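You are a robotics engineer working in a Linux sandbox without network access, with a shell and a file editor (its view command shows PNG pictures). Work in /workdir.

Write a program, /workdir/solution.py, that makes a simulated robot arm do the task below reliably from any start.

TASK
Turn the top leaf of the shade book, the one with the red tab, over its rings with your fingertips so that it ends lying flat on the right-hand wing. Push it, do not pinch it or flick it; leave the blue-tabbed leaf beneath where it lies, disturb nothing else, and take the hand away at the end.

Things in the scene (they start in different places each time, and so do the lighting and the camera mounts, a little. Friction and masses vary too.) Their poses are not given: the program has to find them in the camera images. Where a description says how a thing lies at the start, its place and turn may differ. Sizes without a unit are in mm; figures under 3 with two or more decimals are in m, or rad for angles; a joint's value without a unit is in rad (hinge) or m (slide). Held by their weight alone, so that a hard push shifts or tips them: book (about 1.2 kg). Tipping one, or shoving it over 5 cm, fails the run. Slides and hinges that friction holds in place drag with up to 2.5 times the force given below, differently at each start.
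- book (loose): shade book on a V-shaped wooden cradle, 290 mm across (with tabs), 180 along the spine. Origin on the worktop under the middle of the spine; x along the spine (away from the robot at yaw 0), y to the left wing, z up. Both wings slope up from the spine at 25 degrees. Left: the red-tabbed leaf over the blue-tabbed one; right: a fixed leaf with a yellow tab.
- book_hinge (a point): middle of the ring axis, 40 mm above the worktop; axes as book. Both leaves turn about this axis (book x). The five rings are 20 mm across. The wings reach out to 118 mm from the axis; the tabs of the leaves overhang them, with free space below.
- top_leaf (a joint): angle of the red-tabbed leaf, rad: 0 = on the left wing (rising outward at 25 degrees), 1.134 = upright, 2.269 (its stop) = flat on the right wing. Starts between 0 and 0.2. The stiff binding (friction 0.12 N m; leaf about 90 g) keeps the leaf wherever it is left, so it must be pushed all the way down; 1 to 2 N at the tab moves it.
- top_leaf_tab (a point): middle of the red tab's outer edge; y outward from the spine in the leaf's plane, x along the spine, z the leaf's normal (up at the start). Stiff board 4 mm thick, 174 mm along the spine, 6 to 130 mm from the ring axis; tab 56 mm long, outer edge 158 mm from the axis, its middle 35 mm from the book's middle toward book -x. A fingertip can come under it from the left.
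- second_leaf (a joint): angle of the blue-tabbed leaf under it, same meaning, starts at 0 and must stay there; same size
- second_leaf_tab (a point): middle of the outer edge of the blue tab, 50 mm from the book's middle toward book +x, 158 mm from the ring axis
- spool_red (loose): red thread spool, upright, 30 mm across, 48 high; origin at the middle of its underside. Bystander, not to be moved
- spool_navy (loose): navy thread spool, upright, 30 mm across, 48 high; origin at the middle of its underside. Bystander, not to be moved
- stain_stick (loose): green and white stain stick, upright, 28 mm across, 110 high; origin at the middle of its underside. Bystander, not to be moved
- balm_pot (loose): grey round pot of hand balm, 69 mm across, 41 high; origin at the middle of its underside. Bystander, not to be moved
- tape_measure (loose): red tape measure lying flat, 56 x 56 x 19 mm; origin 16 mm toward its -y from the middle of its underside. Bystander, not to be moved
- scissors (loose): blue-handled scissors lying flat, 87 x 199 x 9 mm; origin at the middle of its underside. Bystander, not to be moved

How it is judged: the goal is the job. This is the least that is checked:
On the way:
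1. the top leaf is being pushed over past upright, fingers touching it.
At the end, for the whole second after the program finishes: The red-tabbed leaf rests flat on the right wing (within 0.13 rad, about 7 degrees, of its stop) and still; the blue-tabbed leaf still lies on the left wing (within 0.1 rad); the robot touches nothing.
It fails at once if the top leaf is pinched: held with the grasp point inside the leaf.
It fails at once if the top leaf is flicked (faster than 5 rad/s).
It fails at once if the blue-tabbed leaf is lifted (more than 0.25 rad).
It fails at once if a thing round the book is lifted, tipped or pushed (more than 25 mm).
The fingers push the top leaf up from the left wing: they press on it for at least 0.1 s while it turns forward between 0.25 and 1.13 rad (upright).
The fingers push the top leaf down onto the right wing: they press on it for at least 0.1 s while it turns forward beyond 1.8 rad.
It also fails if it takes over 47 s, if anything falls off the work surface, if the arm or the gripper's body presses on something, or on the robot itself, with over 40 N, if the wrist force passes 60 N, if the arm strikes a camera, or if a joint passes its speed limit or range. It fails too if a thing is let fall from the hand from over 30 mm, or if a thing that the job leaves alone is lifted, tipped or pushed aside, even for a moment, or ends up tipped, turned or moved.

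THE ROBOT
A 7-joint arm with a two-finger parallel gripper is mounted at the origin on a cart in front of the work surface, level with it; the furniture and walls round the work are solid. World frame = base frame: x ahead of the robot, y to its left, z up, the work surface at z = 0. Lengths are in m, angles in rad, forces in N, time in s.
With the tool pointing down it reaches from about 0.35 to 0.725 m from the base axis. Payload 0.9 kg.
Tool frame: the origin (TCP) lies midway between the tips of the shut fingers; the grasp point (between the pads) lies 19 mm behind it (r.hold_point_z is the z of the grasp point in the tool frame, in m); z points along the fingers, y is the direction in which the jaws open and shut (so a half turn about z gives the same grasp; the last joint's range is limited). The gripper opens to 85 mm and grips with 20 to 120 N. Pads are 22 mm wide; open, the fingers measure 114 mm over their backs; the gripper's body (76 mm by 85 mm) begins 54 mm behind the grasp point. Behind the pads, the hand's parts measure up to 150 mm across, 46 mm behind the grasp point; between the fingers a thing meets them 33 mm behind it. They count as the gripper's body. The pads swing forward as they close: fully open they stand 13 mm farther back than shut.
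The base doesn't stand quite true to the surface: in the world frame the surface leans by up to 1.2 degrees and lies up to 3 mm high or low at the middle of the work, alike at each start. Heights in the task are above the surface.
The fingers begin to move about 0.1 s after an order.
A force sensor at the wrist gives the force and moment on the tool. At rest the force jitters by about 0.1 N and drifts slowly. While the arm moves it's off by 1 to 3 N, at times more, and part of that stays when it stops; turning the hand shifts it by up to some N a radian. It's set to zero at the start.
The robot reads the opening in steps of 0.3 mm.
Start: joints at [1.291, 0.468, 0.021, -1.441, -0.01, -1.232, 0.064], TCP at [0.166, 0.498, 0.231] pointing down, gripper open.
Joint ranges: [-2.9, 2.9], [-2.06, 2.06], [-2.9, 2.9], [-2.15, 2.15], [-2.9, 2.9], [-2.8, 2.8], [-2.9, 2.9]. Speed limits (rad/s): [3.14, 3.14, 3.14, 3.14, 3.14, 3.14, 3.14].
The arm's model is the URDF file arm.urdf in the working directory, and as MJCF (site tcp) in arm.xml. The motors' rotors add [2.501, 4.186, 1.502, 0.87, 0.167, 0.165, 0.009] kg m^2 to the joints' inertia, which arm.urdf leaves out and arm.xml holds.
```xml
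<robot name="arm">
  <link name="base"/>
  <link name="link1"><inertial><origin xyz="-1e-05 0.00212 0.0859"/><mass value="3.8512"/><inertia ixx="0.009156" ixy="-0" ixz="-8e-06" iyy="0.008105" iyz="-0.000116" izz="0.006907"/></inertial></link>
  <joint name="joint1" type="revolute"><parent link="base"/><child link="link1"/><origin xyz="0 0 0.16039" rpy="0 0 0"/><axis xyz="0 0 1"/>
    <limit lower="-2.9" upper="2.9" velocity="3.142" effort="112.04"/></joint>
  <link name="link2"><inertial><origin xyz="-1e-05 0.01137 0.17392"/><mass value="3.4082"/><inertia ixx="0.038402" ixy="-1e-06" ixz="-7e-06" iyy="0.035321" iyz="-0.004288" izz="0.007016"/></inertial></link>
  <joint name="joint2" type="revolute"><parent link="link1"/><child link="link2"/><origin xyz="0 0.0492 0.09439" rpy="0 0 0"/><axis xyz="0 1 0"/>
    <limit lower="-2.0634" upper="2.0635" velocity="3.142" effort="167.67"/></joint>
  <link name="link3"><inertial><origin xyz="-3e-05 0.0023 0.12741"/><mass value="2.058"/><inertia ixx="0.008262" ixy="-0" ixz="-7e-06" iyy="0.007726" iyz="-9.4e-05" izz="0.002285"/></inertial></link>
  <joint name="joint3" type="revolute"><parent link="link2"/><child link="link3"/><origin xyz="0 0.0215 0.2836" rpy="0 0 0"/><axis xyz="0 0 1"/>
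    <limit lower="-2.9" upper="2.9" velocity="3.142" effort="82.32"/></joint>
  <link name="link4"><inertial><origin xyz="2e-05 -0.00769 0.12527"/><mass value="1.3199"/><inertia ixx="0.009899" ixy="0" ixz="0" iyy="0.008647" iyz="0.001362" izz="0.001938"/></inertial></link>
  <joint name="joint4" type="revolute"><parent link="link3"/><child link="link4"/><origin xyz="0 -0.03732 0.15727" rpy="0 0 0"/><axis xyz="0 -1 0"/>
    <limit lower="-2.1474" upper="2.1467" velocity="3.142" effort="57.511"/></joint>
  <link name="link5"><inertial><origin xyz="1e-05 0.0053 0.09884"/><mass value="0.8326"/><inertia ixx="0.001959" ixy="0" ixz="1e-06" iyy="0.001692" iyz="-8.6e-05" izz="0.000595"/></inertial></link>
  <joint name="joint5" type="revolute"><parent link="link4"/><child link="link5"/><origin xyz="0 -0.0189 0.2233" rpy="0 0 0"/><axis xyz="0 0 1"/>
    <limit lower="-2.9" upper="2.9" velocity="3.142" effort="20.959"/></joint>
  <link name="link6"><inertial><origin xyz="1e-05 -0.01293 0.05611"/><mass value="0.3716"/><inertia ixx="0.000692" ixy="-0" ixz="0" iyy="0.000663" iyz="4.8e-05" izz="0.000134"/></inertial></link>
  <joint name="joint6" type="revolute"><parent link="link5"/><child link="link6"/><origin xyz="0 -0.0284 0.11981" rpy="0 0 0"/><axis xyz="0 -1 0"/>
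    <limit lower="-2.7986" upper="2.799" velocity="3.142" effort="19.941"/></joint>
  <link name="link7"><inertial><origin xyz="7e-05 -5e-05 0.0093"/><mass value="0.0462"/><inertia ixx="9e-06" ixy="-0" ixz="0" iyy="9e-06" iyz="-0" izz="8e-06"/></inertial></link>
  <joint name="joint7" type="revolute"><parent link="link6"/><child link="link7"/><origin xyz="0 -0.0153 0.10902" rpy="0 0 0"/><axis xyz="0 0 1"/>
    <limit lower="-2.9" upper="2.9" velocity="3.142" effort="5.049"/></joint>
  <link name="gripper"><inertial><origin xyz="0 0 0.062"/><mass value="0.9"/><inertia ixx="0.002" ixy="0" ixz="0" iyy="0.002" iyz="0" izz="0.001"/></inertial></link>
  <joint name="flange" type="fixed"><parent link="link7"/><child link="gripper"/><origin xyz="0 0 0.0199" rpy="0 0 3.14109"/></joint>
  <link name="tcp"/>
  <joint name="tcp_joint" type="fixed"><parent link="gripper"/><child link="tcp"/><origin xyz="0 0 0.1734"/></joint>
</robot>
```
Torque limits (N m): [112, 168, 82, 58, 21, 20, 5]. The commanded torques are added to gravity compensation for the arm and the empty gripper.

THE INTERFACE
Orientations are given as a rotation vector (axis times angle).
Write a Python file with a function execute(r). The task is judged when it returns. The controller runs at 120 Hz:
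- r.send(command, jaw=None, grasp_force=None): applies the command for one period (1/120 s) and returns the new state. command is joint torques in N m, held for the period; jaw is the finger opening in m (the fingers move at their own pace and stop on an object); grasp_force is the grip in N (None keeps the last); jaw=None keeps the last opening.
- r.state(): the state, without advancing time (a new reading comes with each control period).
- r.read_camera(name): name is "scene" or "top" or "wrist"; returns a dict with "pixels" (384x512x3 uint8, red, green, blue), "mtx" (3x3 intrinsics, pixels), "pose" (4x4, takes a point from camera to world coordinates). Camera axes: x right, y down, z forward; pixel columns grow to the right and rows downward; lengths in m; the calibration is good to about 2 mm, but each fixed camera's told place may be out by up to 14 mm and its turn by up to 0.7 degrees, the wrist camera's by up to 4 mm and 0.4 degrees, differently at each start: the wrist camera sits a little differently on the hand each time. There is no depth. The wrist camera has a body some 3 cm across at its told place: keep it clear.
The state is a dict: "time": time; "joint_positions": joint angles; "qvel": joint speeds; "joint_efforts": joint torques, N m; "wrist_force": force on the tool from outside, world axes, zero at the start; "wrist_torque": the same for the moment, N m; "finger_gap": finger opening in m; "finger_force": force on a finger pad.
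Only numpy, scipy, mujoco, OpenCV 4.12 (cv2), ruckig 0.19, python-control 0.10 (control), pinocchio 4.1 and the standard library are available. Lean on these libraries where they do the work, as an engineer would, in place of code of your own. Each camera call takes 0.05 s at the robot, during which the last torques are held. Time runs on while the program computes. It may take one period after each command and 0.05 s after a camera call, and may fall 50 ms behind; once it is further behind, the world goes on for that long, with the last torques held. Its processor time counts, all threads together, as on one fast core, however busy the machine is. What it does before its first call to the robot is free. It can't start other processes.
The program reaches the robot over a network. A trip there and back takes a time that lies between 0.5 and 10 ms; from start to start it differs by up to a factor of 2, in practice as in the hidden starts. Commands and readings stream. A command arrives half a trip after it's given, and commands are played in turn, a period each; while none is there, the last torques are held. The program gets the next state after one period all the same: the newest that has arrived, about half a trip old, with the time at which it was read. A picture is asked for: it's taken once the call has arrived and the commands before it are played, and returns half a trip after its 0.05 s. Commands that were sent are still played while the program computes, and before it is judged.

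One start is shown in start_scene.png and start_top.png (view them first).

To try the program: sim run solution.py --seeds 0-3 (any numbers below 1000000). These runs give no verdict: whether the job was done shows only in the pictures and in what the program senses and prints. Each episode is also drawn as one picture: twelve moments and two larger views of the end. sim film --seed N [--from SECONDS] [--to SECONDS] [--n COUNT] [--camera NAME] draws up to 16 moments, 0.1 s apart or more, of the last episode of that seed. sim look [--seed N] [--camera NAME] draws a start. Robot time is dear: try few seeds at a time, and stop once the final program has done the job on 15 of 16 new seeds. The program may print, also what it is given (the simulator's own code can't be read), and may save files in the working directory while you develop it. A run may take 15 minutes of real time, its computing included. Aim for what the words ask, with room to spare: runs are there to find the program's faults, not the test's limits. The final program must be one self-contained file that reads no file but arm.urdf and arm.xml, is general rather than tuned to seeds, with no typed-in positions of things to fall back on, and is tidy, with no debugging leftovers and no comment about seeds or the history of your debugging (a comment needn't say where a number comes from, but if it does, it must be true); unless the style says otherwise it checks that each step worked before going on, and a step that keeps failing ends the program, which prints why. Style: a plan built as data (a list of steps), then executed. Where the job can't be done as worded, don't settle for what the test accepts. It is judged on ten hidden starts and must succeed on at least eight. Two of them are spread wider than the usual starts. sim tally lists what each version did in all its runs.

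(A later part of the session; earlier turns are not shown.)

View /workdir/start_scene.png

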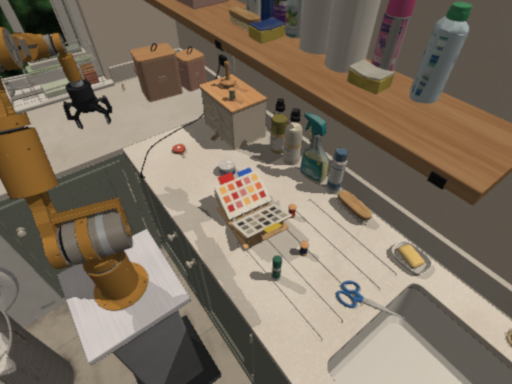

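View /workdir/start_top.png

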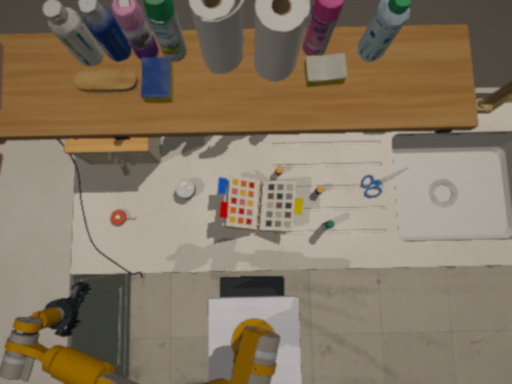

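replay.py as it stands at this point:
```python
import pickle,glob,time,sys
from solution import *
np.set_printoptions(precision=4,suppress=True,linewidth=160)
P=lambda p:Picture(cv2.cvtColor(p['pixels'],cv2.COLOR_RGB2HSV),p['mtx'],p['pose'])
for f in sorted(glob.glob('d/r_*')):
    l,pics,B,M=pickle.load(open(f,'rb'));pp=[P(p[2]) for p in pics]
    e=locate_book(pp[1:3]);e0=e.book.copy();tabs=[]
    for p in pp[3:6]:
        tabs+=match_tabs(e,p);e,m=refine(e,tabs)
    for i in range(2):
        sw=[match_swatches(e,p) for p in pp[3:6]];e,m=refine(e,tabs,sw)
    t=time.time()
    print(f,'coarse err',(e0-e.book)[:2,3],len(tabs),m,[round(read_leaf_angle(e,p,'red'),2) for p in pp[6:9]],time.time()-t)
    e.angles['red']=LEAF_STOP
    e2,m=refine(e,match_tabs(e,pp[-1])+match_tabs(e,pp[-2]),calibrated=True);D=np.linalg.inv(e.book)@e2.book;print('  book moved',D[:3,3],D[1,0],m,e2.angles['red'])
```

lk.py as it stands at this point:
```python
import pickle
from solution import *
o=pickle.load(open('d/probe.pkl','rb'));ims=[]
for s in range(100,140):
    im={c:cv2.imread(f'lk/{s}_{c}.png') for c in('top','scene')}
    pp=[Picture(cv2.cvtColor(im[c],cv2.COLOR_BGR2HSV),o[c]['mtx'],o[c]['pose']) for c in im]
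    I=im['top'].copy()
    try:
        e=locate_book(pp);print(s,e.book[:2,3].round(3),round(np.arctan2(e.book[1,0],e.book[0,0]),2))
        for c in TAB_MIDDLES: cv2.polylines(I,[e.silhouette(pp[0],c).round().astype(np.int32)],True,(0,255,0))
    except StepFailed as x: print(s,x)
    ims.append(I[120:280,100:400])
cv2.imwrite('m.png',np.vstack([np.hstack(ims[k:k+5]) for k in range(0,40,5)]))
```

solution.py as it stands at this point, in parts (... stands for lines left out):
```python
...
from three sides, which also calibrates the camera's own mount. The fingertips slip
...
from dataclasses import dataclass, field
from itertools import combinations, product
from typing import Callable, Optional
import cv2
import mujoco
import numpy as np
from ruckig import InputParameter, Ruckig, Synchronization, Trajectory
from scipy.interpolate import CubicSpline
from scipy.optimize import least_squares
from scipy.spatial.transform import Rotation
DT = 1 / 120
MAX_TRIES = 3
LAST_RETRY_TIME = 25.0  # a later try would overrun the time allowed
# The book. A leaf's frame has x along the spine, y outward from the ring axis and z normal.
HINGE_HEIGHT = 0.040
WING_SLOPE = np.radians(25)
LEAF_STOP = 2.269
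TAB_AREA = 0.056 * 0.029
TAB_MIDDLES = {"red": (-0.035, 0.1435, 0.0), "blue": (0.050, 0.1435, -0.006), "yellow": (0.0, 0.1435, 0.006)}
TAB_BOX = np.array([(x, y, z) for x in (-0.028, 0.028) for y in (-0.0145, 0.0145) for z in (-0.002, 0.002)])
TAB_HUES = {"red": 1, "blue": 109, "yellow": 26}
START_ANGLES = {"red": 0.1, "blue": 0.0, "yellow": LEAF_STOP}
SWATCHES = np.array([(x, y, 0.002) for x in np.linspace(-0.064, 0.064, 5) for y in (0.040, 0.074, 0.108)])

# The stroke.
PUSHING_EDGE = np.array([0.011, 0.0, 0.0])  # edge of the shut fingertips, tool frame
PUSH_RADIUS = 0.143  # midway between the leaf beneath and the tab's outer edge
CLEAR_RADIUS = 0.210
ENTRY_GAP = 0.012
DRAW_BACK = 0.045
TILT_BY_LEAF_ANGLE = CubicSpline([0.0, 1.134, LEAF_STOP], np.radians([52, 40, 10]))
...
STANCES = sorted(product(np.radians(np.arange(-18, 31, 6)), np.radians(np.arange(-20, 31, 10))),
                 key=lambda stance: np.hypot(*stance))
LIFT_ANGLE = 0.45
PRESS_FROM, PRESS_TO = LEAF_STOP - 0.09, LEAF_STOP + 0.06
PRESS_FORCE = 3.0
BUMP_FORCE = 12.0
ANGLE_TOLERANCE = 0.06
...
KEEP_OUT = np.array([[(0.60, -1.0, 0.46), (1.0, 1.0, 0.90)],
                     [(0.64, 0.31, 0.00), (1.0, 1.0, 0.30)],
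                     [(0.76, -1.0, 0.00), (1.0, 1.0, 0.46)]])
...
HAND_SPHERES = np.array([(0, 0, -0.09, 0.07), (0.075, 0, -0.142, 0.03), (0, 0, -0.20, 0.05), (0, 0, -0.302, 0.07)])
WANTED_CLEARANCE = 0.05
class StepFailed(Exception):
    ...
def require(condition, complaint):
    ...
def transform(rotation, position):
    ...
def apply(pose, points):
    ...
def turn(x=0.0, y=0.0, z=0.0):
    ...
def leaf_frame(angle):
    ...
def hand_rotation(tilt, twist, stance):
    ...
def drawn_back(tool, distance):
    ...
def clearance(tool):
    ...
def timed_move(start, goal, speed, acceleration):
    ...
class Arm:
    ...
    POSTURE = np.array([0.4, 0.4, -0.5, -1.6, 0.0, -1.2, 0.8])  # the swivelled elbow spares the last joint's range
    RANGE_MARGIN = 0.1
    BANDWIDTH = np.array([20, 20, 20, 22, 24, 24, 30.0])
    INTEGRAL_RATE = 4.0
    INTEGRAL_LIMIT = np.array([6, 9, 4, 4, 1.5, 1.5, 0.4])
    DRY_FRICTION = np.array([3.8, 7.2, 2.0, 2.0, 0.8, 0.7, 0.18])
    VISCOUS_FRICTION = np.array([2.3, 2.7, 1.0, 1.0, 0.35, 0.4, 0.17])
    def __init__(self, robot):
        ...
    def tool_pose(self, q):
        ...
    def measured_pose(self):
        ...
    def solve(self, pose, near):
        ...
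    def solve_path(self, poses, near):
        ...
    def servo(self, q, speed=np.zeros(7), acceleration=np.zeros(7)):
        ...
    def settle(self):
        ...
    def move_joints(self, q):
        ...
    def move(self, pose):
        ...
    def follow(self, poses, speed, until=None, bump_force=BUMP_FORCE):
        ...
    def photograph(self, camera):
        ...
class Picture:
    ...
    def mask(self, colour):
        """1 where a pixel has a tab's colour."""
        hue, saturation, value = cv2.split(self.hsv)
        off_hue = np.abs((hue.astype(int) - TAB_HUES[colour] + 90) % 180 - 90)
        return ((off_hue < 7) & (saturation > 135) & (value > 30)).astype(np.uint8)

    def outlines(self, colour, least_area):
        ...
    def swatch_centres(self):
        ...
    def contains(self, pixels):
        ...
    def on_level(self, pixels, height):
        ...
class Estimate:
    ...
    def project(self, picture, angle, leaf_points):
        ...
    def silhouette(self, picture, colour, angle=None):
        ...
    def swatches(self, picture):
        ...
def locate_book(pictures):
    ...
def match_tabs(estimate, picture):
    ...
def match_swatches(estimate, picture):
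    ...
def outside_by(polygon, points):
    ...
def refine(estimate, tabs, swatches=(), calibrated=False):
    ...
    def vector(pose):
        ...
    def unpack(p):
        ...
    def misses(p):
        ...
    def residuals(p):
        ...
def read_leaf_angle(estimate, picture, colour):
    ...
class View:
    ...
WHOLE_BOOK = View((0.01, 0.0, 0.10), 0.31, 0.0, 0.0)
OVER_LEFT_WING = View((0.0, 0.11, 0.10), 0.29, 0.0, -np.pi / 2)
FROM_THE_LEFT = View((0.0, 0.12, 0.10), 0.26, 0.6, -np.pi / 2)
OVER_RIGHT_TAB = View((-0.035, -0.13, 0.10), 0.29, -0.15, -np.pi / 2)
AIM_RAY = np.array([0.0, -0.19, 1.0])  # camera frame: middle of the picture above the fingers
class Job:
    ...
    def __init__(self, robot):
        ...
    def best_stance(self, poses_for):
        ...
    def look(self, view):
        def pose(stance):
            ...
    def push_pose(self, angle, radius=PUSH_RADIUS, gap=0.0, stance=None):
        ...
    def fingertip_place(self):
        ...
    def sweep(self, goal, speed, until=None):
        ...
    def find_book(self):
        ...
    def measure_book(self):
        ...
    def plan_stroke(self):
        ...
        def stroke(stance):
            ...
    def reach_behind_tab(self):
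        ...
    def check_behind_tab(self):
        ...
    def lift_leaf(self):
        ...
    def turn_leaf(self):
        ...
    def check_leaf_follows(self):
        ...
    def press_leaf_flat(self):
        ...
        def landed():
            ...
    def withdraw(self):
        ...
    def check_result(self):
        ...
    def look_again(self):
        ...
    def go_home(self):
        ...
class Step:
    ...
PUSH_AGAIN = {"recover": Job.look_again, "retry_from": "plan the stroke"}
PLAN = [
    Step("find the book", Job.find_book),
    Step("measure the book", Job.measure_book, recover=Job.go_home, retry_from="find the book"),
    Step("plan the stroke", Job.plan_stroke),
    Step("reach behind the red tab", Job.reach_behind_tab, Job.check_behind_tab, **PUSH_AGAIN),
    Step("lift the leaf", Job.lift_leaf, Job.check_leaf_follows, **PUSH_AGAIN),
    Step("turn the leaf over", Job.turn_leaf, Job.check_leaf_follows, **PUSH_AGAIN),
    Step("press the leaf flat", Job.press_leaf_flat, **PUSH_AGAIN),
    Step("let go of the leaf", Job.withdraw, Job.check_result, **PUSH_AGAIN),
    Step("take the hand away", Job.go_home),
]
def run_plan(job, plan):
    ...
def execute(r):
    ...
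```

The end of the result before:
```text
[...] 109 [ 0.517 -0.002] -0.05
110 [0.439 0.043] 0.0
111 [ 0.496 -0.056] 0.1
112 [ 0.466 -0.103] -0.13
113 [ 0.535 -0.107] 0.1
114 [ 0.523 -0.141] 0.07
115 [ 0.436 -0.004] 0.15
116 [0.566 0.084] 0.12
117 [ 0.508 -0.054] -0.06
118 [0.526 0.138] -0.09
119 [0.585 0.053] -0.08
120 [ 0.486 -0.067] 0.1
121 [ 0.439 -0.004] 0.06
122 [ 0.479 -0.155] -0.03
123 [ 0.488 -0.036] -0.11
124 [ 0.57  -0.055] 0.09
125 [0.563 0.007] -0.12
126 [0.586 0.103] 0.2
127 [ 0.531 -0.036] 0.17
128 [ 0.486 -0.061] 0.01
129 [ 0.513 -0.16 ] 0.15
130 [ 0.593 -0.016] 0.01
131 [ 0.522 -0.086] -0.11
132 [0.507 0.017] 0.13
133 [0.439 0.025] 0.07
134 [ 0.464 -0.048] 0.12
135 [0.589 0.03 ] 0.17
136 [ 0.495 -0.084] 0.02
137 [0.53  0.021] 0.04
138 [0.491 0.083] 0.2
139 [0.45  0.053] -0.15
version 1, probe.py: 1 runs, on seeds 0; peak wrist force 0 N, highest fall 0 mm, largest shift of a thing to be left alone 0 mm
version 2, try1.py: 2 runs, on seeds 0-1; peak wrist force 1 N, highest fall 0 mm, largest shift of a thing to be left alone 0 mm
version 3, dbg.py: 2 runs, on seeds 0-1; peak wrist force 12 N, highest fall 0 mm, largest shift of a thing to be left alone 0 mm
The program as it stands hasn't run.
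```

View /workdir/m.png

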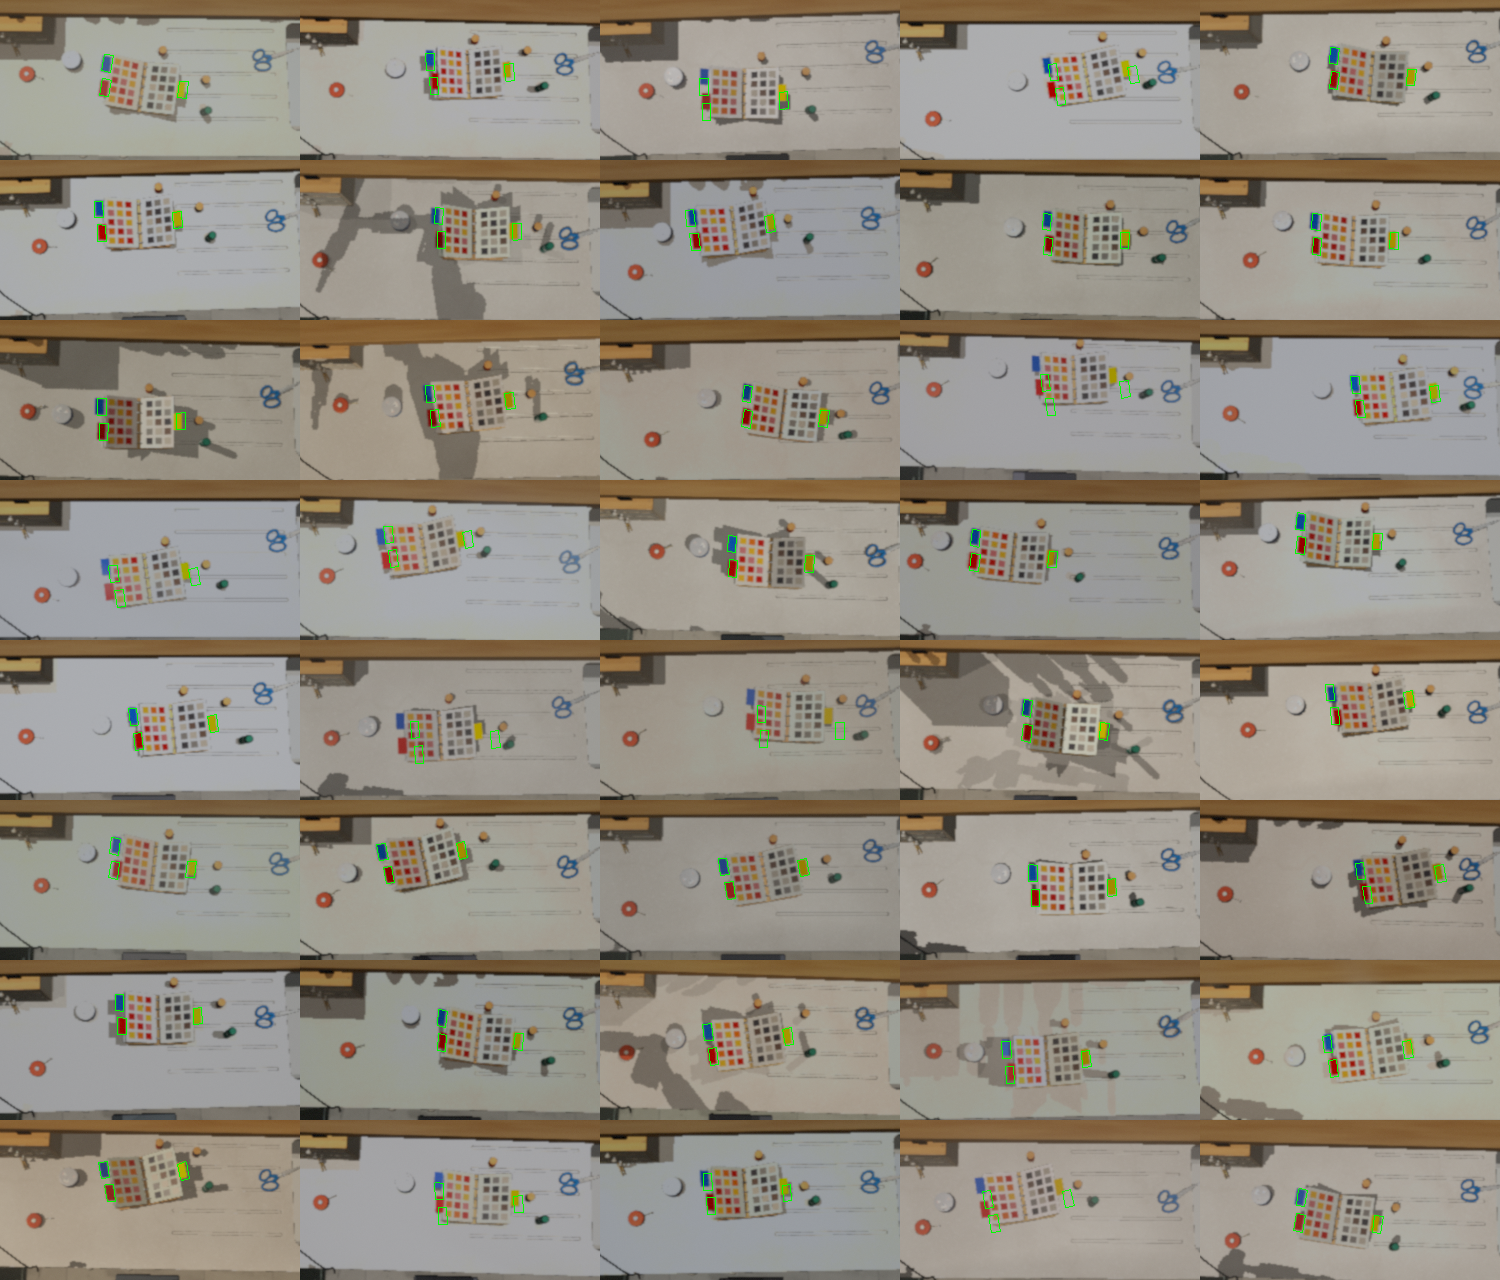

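```bash
cd /workdir; for s in $(seq 100 139); do f=$(sim look --seed $s --camera wrist | cut -d' ' -f2); mv $f lk/${s}_wrist.png; done
python - <<'E'
import cv2,numpy as np
from solution import TAB_HUES
for s in range(100,140):
    out=[]
    for c in('top','scene'):
        im=cv2.imread(f'lk/{s}_{c}.png');h=cv2.cvtColor(im,cv2.COLOR_BGR2HSV);h=h[145:260,150:370] if c=='top' else h[150:260,190:330]
        for k in TAB_HUES:
            m=np.abs((h[...,0].astype(int)-TAB_HUES[k]+90)%180-90)<5
            S=cv2.erode(h[...,1]*m,np.ones((4,4)));out.append(int(S.max()))
        out.append(('blk',int(np.percentile(im.min(2),.5))))
    w=cv2.imread(f'lk/{s}_wrist.png');print(s,out,int(np.percentile(w.min(2),1)),int(w[370:,:].min(2).mean()))
I=[cv2.resize(cv2.imread(f'lk/{s}_wrist.png'),None,fx=.45,fy=.45,interpolation=3) for s in range(100,140)]
cv2.imwrite('m.png',np.vstack([np.hstack(I[k:k+8]) for k in range(0,40,8)]))
E
```

View /workdir/m.png

```text
100 [161, 139, 218, ('blk', 0), 200, 163, 164, ('blk', 6)] 17 25
101 [255, 225, 255, ('blk', 0), 203, 148, 170, ('blk', 7)] 5 21
102 [174, 164, 255, ('blk', 7), 195, 146, 162, ('blk', 12)] 12 40
103 [255, 232, 255, ('blk', 0), 205, 190, 168, ('blk', 6)] 8 26
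104 [248, 230, 255, ('blk', 0), 197, 144, 172, ('blk', 11)] 23 31
105 [255, 226, 255, ('blk', 0), 175, 120, 140, ('blk', 13)] 5 30
106 [245, 221, 255, ('blk', 0), 203, 164, 174, ('blk', 9)] 17 33
107 [255, 237, 255, ('blk', 0), 201, 172, 156, ('blk', 9)] 4 32
108 [255, 233, 255, ('blk', 0), 205, 175, 174, ('blk', 8)] 22 35
109 [250, 231, 255, ('blk', 0), 200, 144, 152, ('blk', 8)] 6 31
110 [243, 230, 255, ('blk', 0), 203, 69, 66, ('blk', 15)] 11 38
111 [234, 209, 255, ('blk', 0), 207, 157, 66, ('blk', 8)] 18 34
112 [255, 223, 255, ('blk', 0), 192, 160, 157, ('blk', 8)] 12 36
113 [190, 179, 255, ('blk', 3), 204, 174, 172, ('blk', 7)] 7 38
114 [255, 230, 211, ('blk', 0), 202, 187, 163, ('blk', 10)] 8 36
115 [168, 175, 143, ('blk', 0), 173, 153, 146, ('blk', 9)] 7 40
116 [186, 168, 243, ('blk', 0), 203, 183, 163, ('blk', 7)] 9 41
117 [255, 231, 255, ('blk', 0), 167, 128, 63, ('blk', 10)] 14 44
118 [255, 234, 255, ('blk', 0), 177, 115, 116, ('blk', 10)] 7 36
119 [255, 234, 255, ('blk', 0), 204, 92, 165, ('blk', 7)] 7 24
120 [255, 234, 255, ('blk', 0), 206, 178, 173, ('blk', 6)] 5 33
121 [181, 155, 255, ('blk', 2), 202, 152, 173, ('blk', 10)] 16 41
122 [165, 135, 197, ('blk', 0), 201, 178, 176, ('blk', 10)] 6 30
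123 [247, 224, 255, ('blk', 0), 200, 173, 170, ('blk', 12)] 12 32
124 [253, 225, 255, ('blk', 0), 203, 134, 173, ('blk', 12)] 9 26
125 [168, 157, 221, ('blk', 0), 173, 80, 143, ('blk', 11)] 4 29
126 [255, 232, 255, ('blk', 0), 178, 106, 65, ('blk', 19)] 10 30
127 [197, 179, 255, ('blk', 2), 169, 120, 55, ('blk', 19)] 14 37
128 [253, 234, 255, ('blk', 0), 201, 179, 174, ('blk', 10)] 12 38
129 [253, 230, 255, ('blk', 0), 199, 176, 177, ('blk', 12)] 19 35
130 [253, 223, 255, ('blk', 0), 161, 117, 148, ('blk', 18)] 6 25
131 [251, 228, 255, ('blk', 0), 201, 143, 170, ('blk', 8)] 11 37
132 [255, 224, 255, ('blk', 0), 206, 174, 176, ('blk', 7)] 10 31
133 [191, 161, 255, ('blk', 0), 204, 117, 161, ('blk', 8)] 7 34
134 [255, 222, 210, ('blk', 0), 207, 173, 76, ('blk', 7)] 16 41
135 [195, 151, 255, ('blk', 0), 174, 111, 73, ('blk', 18)] 17 46
136 [192, 163, 255, ('blk', 0), 203, 163, 172, ('blk', 8)] 9 36
137 [255, 228, 0, ('blk', 0), 203, 94, 161, ('blk', 8)] 6 38
138 [170, 138, 195, ('blk', 0), 201, 141, 61, ('blk', 14)] 10 32
139 [189, 170, 255, ('blk', 2), 201, 106, 155, ('blk', 8)] 7 22
```

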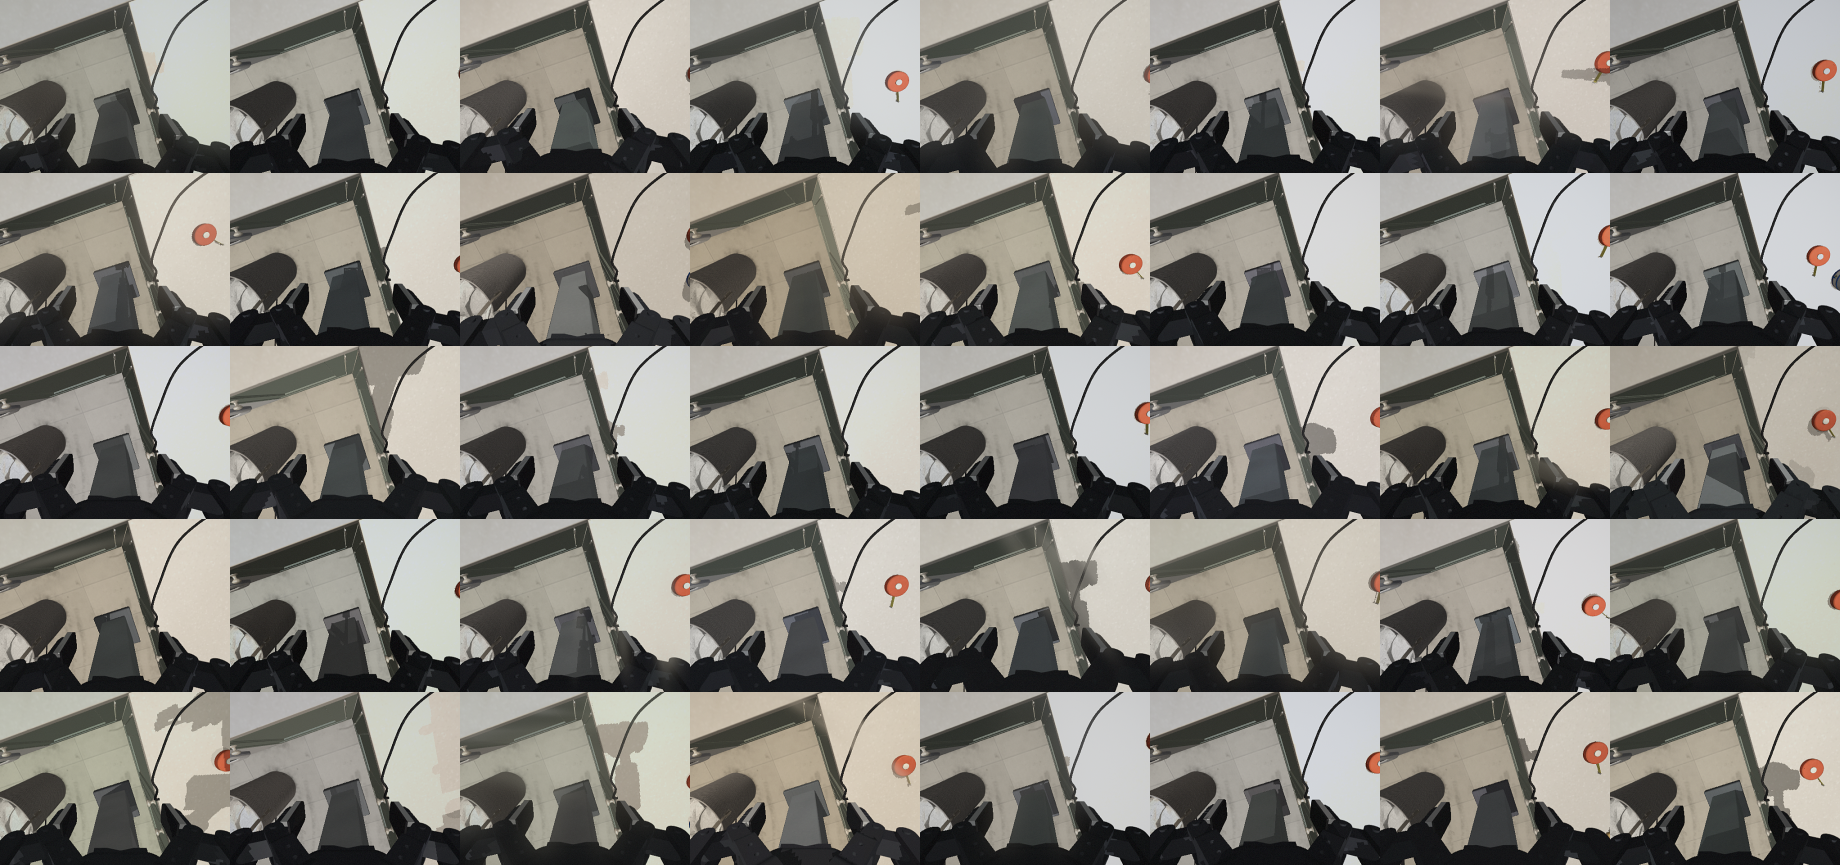

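```bash
cd /workdir; python - <<'E'
import cv2,numpy as np
H={k:[] for k in 'rby'}
for s in range(100,140):
    h=cv2.cvtColor(cv2.imread(f'lk/{s}_top.png'),cv2.COLOR_BGR2HSV)[145:260,190:360]
    for k,c,w in(('r',0,10),('b',110,15),('y',30,10)):
        d=(h[...,0].astype(int)-c+90)%180-90
        S=cv2.blur(h[...,1]*(abs(d)<w).astype(np.float32),(5,11));i=np.unravel_index(S.argmax(),S.shape);H[k].append(c+d[i])
print({k:(min(v),max(v)) for k,v in H.items()})
E
sed -i 's/(off_hue < 7) & (saturation > 135)/(off_hue < 8) \& (saturation > 105)/; s/{"red": 1, "blue": 109, "yellow": 26}/{"red": 0, "blue": 109, "yellow": 28}/' solution.py; python replay.py; python lk.py | grep -c '\['; rm d/r_*; cat solution.py dbg_tail.py > dbg.py; sim run dbg.py --seeds 104,111,119,129,138
```

```text
{'r': (np.int64(-1), np.int64(4)), 'b': (np.int64(26), np.int64(112)), 'y': (np.int64(23), np.int64(31))}
d/r_0.438_-0.042.pkl coarse err [0.0054 0.0044] 7 0.40220383015952166 [np.float64(0.44), np.float64(2.11), np.float64(2.25)] 0.2733585834503174
  book moved [-0.0007  0.0001 -0.    ] -0.0007550121187570692 0.9280624988402906 2.1105003736859334
d/r_0.550_0.107.pkl coarse err [-0.0037  0.0111] 7 0.3421166387236667 [np.float64(0.45), np.float64(2.12), np.float64(2.25)] 0.13560748100280762
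  book moved [-0.0006  0.0003 -0.    ] -0.0027810729067956116 0.5620163845017885 2.257674134887367
40
seed 104: ran (25.0 s, 0.43 s of it while the program computed)
  peaks (forces smoothed over 0.04 s; joint_speed as a share of its limit): {'wrist_N': 5.36, 'joint_speed': 0.44}
  printed:
    book at (0.5112, -0.0600, 0.0034), top leaf at 0.135 rad; 7 outlines and 45 swatches fit to 0.45 px
    fingertips at 0.45 rad, top leaf at 0.44 rad
    fingertips at 2.18 rad, top leaf at 2.17 rad
    leaf landed with the fingertips at 2.268 rad
    top leaf at 2.25 rad, second leaf at 0.01 rad
    done after 23.7 s
    stance [6. 0.] yaw -0.10531480818832614
seed 111: ran (25.54 s, 0.42 s of it while the program computed)
  peaks (forces smoothed over 0.04 s; joint_speed as a share of its limit): {'wrist_N': 4.98, 'joint_speed': 0.45}
  printed:
    book at (0.4946, -0.0472, 0.0033), top leaf at 0.040 rad; 7 outlines and 45 swatches fit to 0.34 px
    fingertips at 0.45 rad, top leaf at 0.45 rad
    fingertips at 2.18 rad, top leaf at 2.16 rad
    leaf landed with the fingertips at 2.273 rad
    top leaf at 2.26 rad, second leaf at 0.03 rad
    done after 24.2 s
    stance [0. 0.] yaw 0.08392926294583387
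seed 119: ran (24.82 s, 0.42 s of it while the program computed)
  peaks (forces smoothed over 0.04 s; joint_speed as a share of its limit): {'wrist_N': 4.68, 'joint_speed': 0.42}
  printed:
    book at (0.5754, 0.0236, 0.0025), top leaf at 0.195 rad; 7 outlines and 45 swatches fit to 0.44 px
    fingertips at 0.45 rad, top leaf at 0.46 rad
    fingertips at 2.18 rad, top leaf at 2.18 rad
    leaf landed with the fingertips at 2.265 rad
    top leaf at 2.26 rad, second leaf at 0.02 rad
    done after 23.5 s
    stance [12. 20.] yaw -0.10154999828652819
seed 129: ran (25.63 s, 0.34 s of it while the program computed)
  peaks (forces smoothed over 0.04 s; joint_speed as a share of its limit): {'wrist_N': 5.15, 'joint_speed': 0.45}
  printed:
    book at (0.5252, -0.1696, 0.0043), top leaf at 0.086 rad; 7 outlines and 45 swatches fit to 0.36 px
    fingertips at 0.45 rad, top leaf at 0.45 rad
    fingertips at 2.18 rad, top leaf at 2.17 rad
    leaf landed with the fingertips at 2.264 rad
    top leaf at 2.25 rad, second leaf at 0.03 rad
    done after 24.3 s
    stance [6. 0.] yaw 0.16156372531644742
seed 138: ran (25.21 s, 0.43 s of it while the program computed)
  peaks (forces smoothed over 0.04 s; joint_speed as a share of its limit): {'wrist_N': 4.61, 'joint_speed': 0.42}
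  printed:
    book at (0.5309, 0.0930, 0.0018), top leaf at 0.048 rad; 7 outlines and 45 swatches fit to 0.32 px
    fingertips at 0.45 rad, top leaf at 0.44 rad
    fingertips at 2.18 rad, top leaf at 2.17 rad
    leaf landed with the fingertips at 2.271 rad
    top leaf at 2.25 rad, second leaf at -0.02 rad
    done after 23.9 s
    stance [6. 0.] yaw 0.17669575373212235
seed 104 drawn, picture: /workdir/pics/film_10_104.png
seed 111 drawn, picture: /workdir/pics/film_10_111.png
seed 119 drawn, picture: /workdir/pics/film_10_119.png
seed 129 drawn, picture: /workdir/pics/film_10_129.png
seed 138 drawn, picture: /workdir/pics/film_10_138.png
5 run
```

View /workdir/pics/film_10_119.png

```bash
cd /workdir; python replay.py; python - <<'E'
import pickle,glob,cv2,numpy as np
rows=[]
for f in sorted(glob.glob('d/r_*')):
    l,pics,B,M=pickle.load(open(f,'rb'))
    rows.append(np.hstack([cv2.resize(pics[k][2]['pixels'][:,:,::-1],None,fx=.57,fy=.57,interpolation=3) for k in range(3,10)]))
cv2.imwrite('m.png',np.vstack(rows))
E
```

View /workdir/m.png

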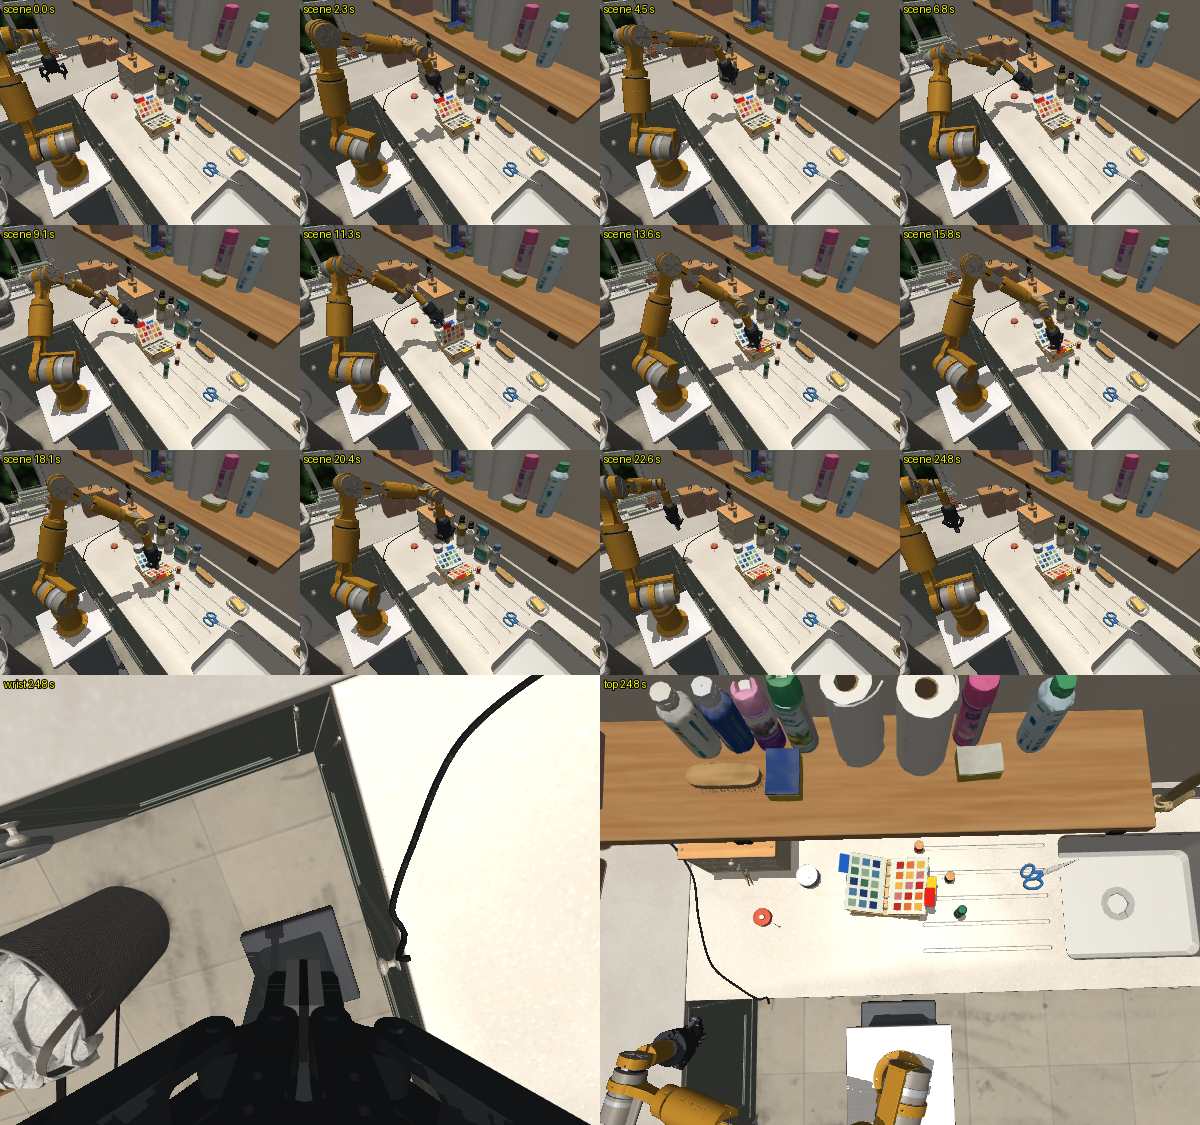

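```text
d/r_0.495_-0.047.pkl coarse err [-0.0011 -0.0042] 7 0.3401097958331576 [np.float64(0.45), np.float64(2.16), np.float64(2.26)] 0.14417219161987305
  book moved [-0.0006  0.0002 -0.    ] -0.005246096484419408 0.4331560167174189 2.258740210546391
d/r_0.511_-0.060.pkl coarse err [-0.0078  0.0019] 7 0.454652295232961 [np.float64(0.44), np.float64(2.17), np.float64(2.25)] 0.18019986152648926
  book moved [-0.0002  0.0003 -0.    ] -0.002419754121869845 0.7417085775293017 2.250686245210292
d/r_0.525_-0.170.pkl coarse err [-0.0015 -0.0036] 7 0.35559236709360675 [np.float64(0.45), np.float64(2.17), np.float64(2.25)] 0.15674376487731934
  book moved [ 0.0001  0.0007 -0.    ] -0.0013608551751197375 0.9117721262733411 2.2533992259178697
d/r_0.531_0.093.pkl coarse err [-0.0034 -0.0039] 7 0.32496995192497025 [np.float64(0.44), np.float64(2.17), np.float64(2.25)] 0.15081095695495605
  book moved [-0.0001  0.0003 -0.    ] 0.0018562011358784485 0.6080033615608897 2.255675084034329
d/r_0.575_0.024.pkl coarse err [-0.0023  0.0057] 7 0.44373173890529927 [np.float64(0.46), np.float64(2.18), np.float64(2.26)] 0.14808130264282227
  book moved [ 0.0002  0.     -0.    ] -0.001343628351752344 0.4849724282878469 2.260119236477672
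```

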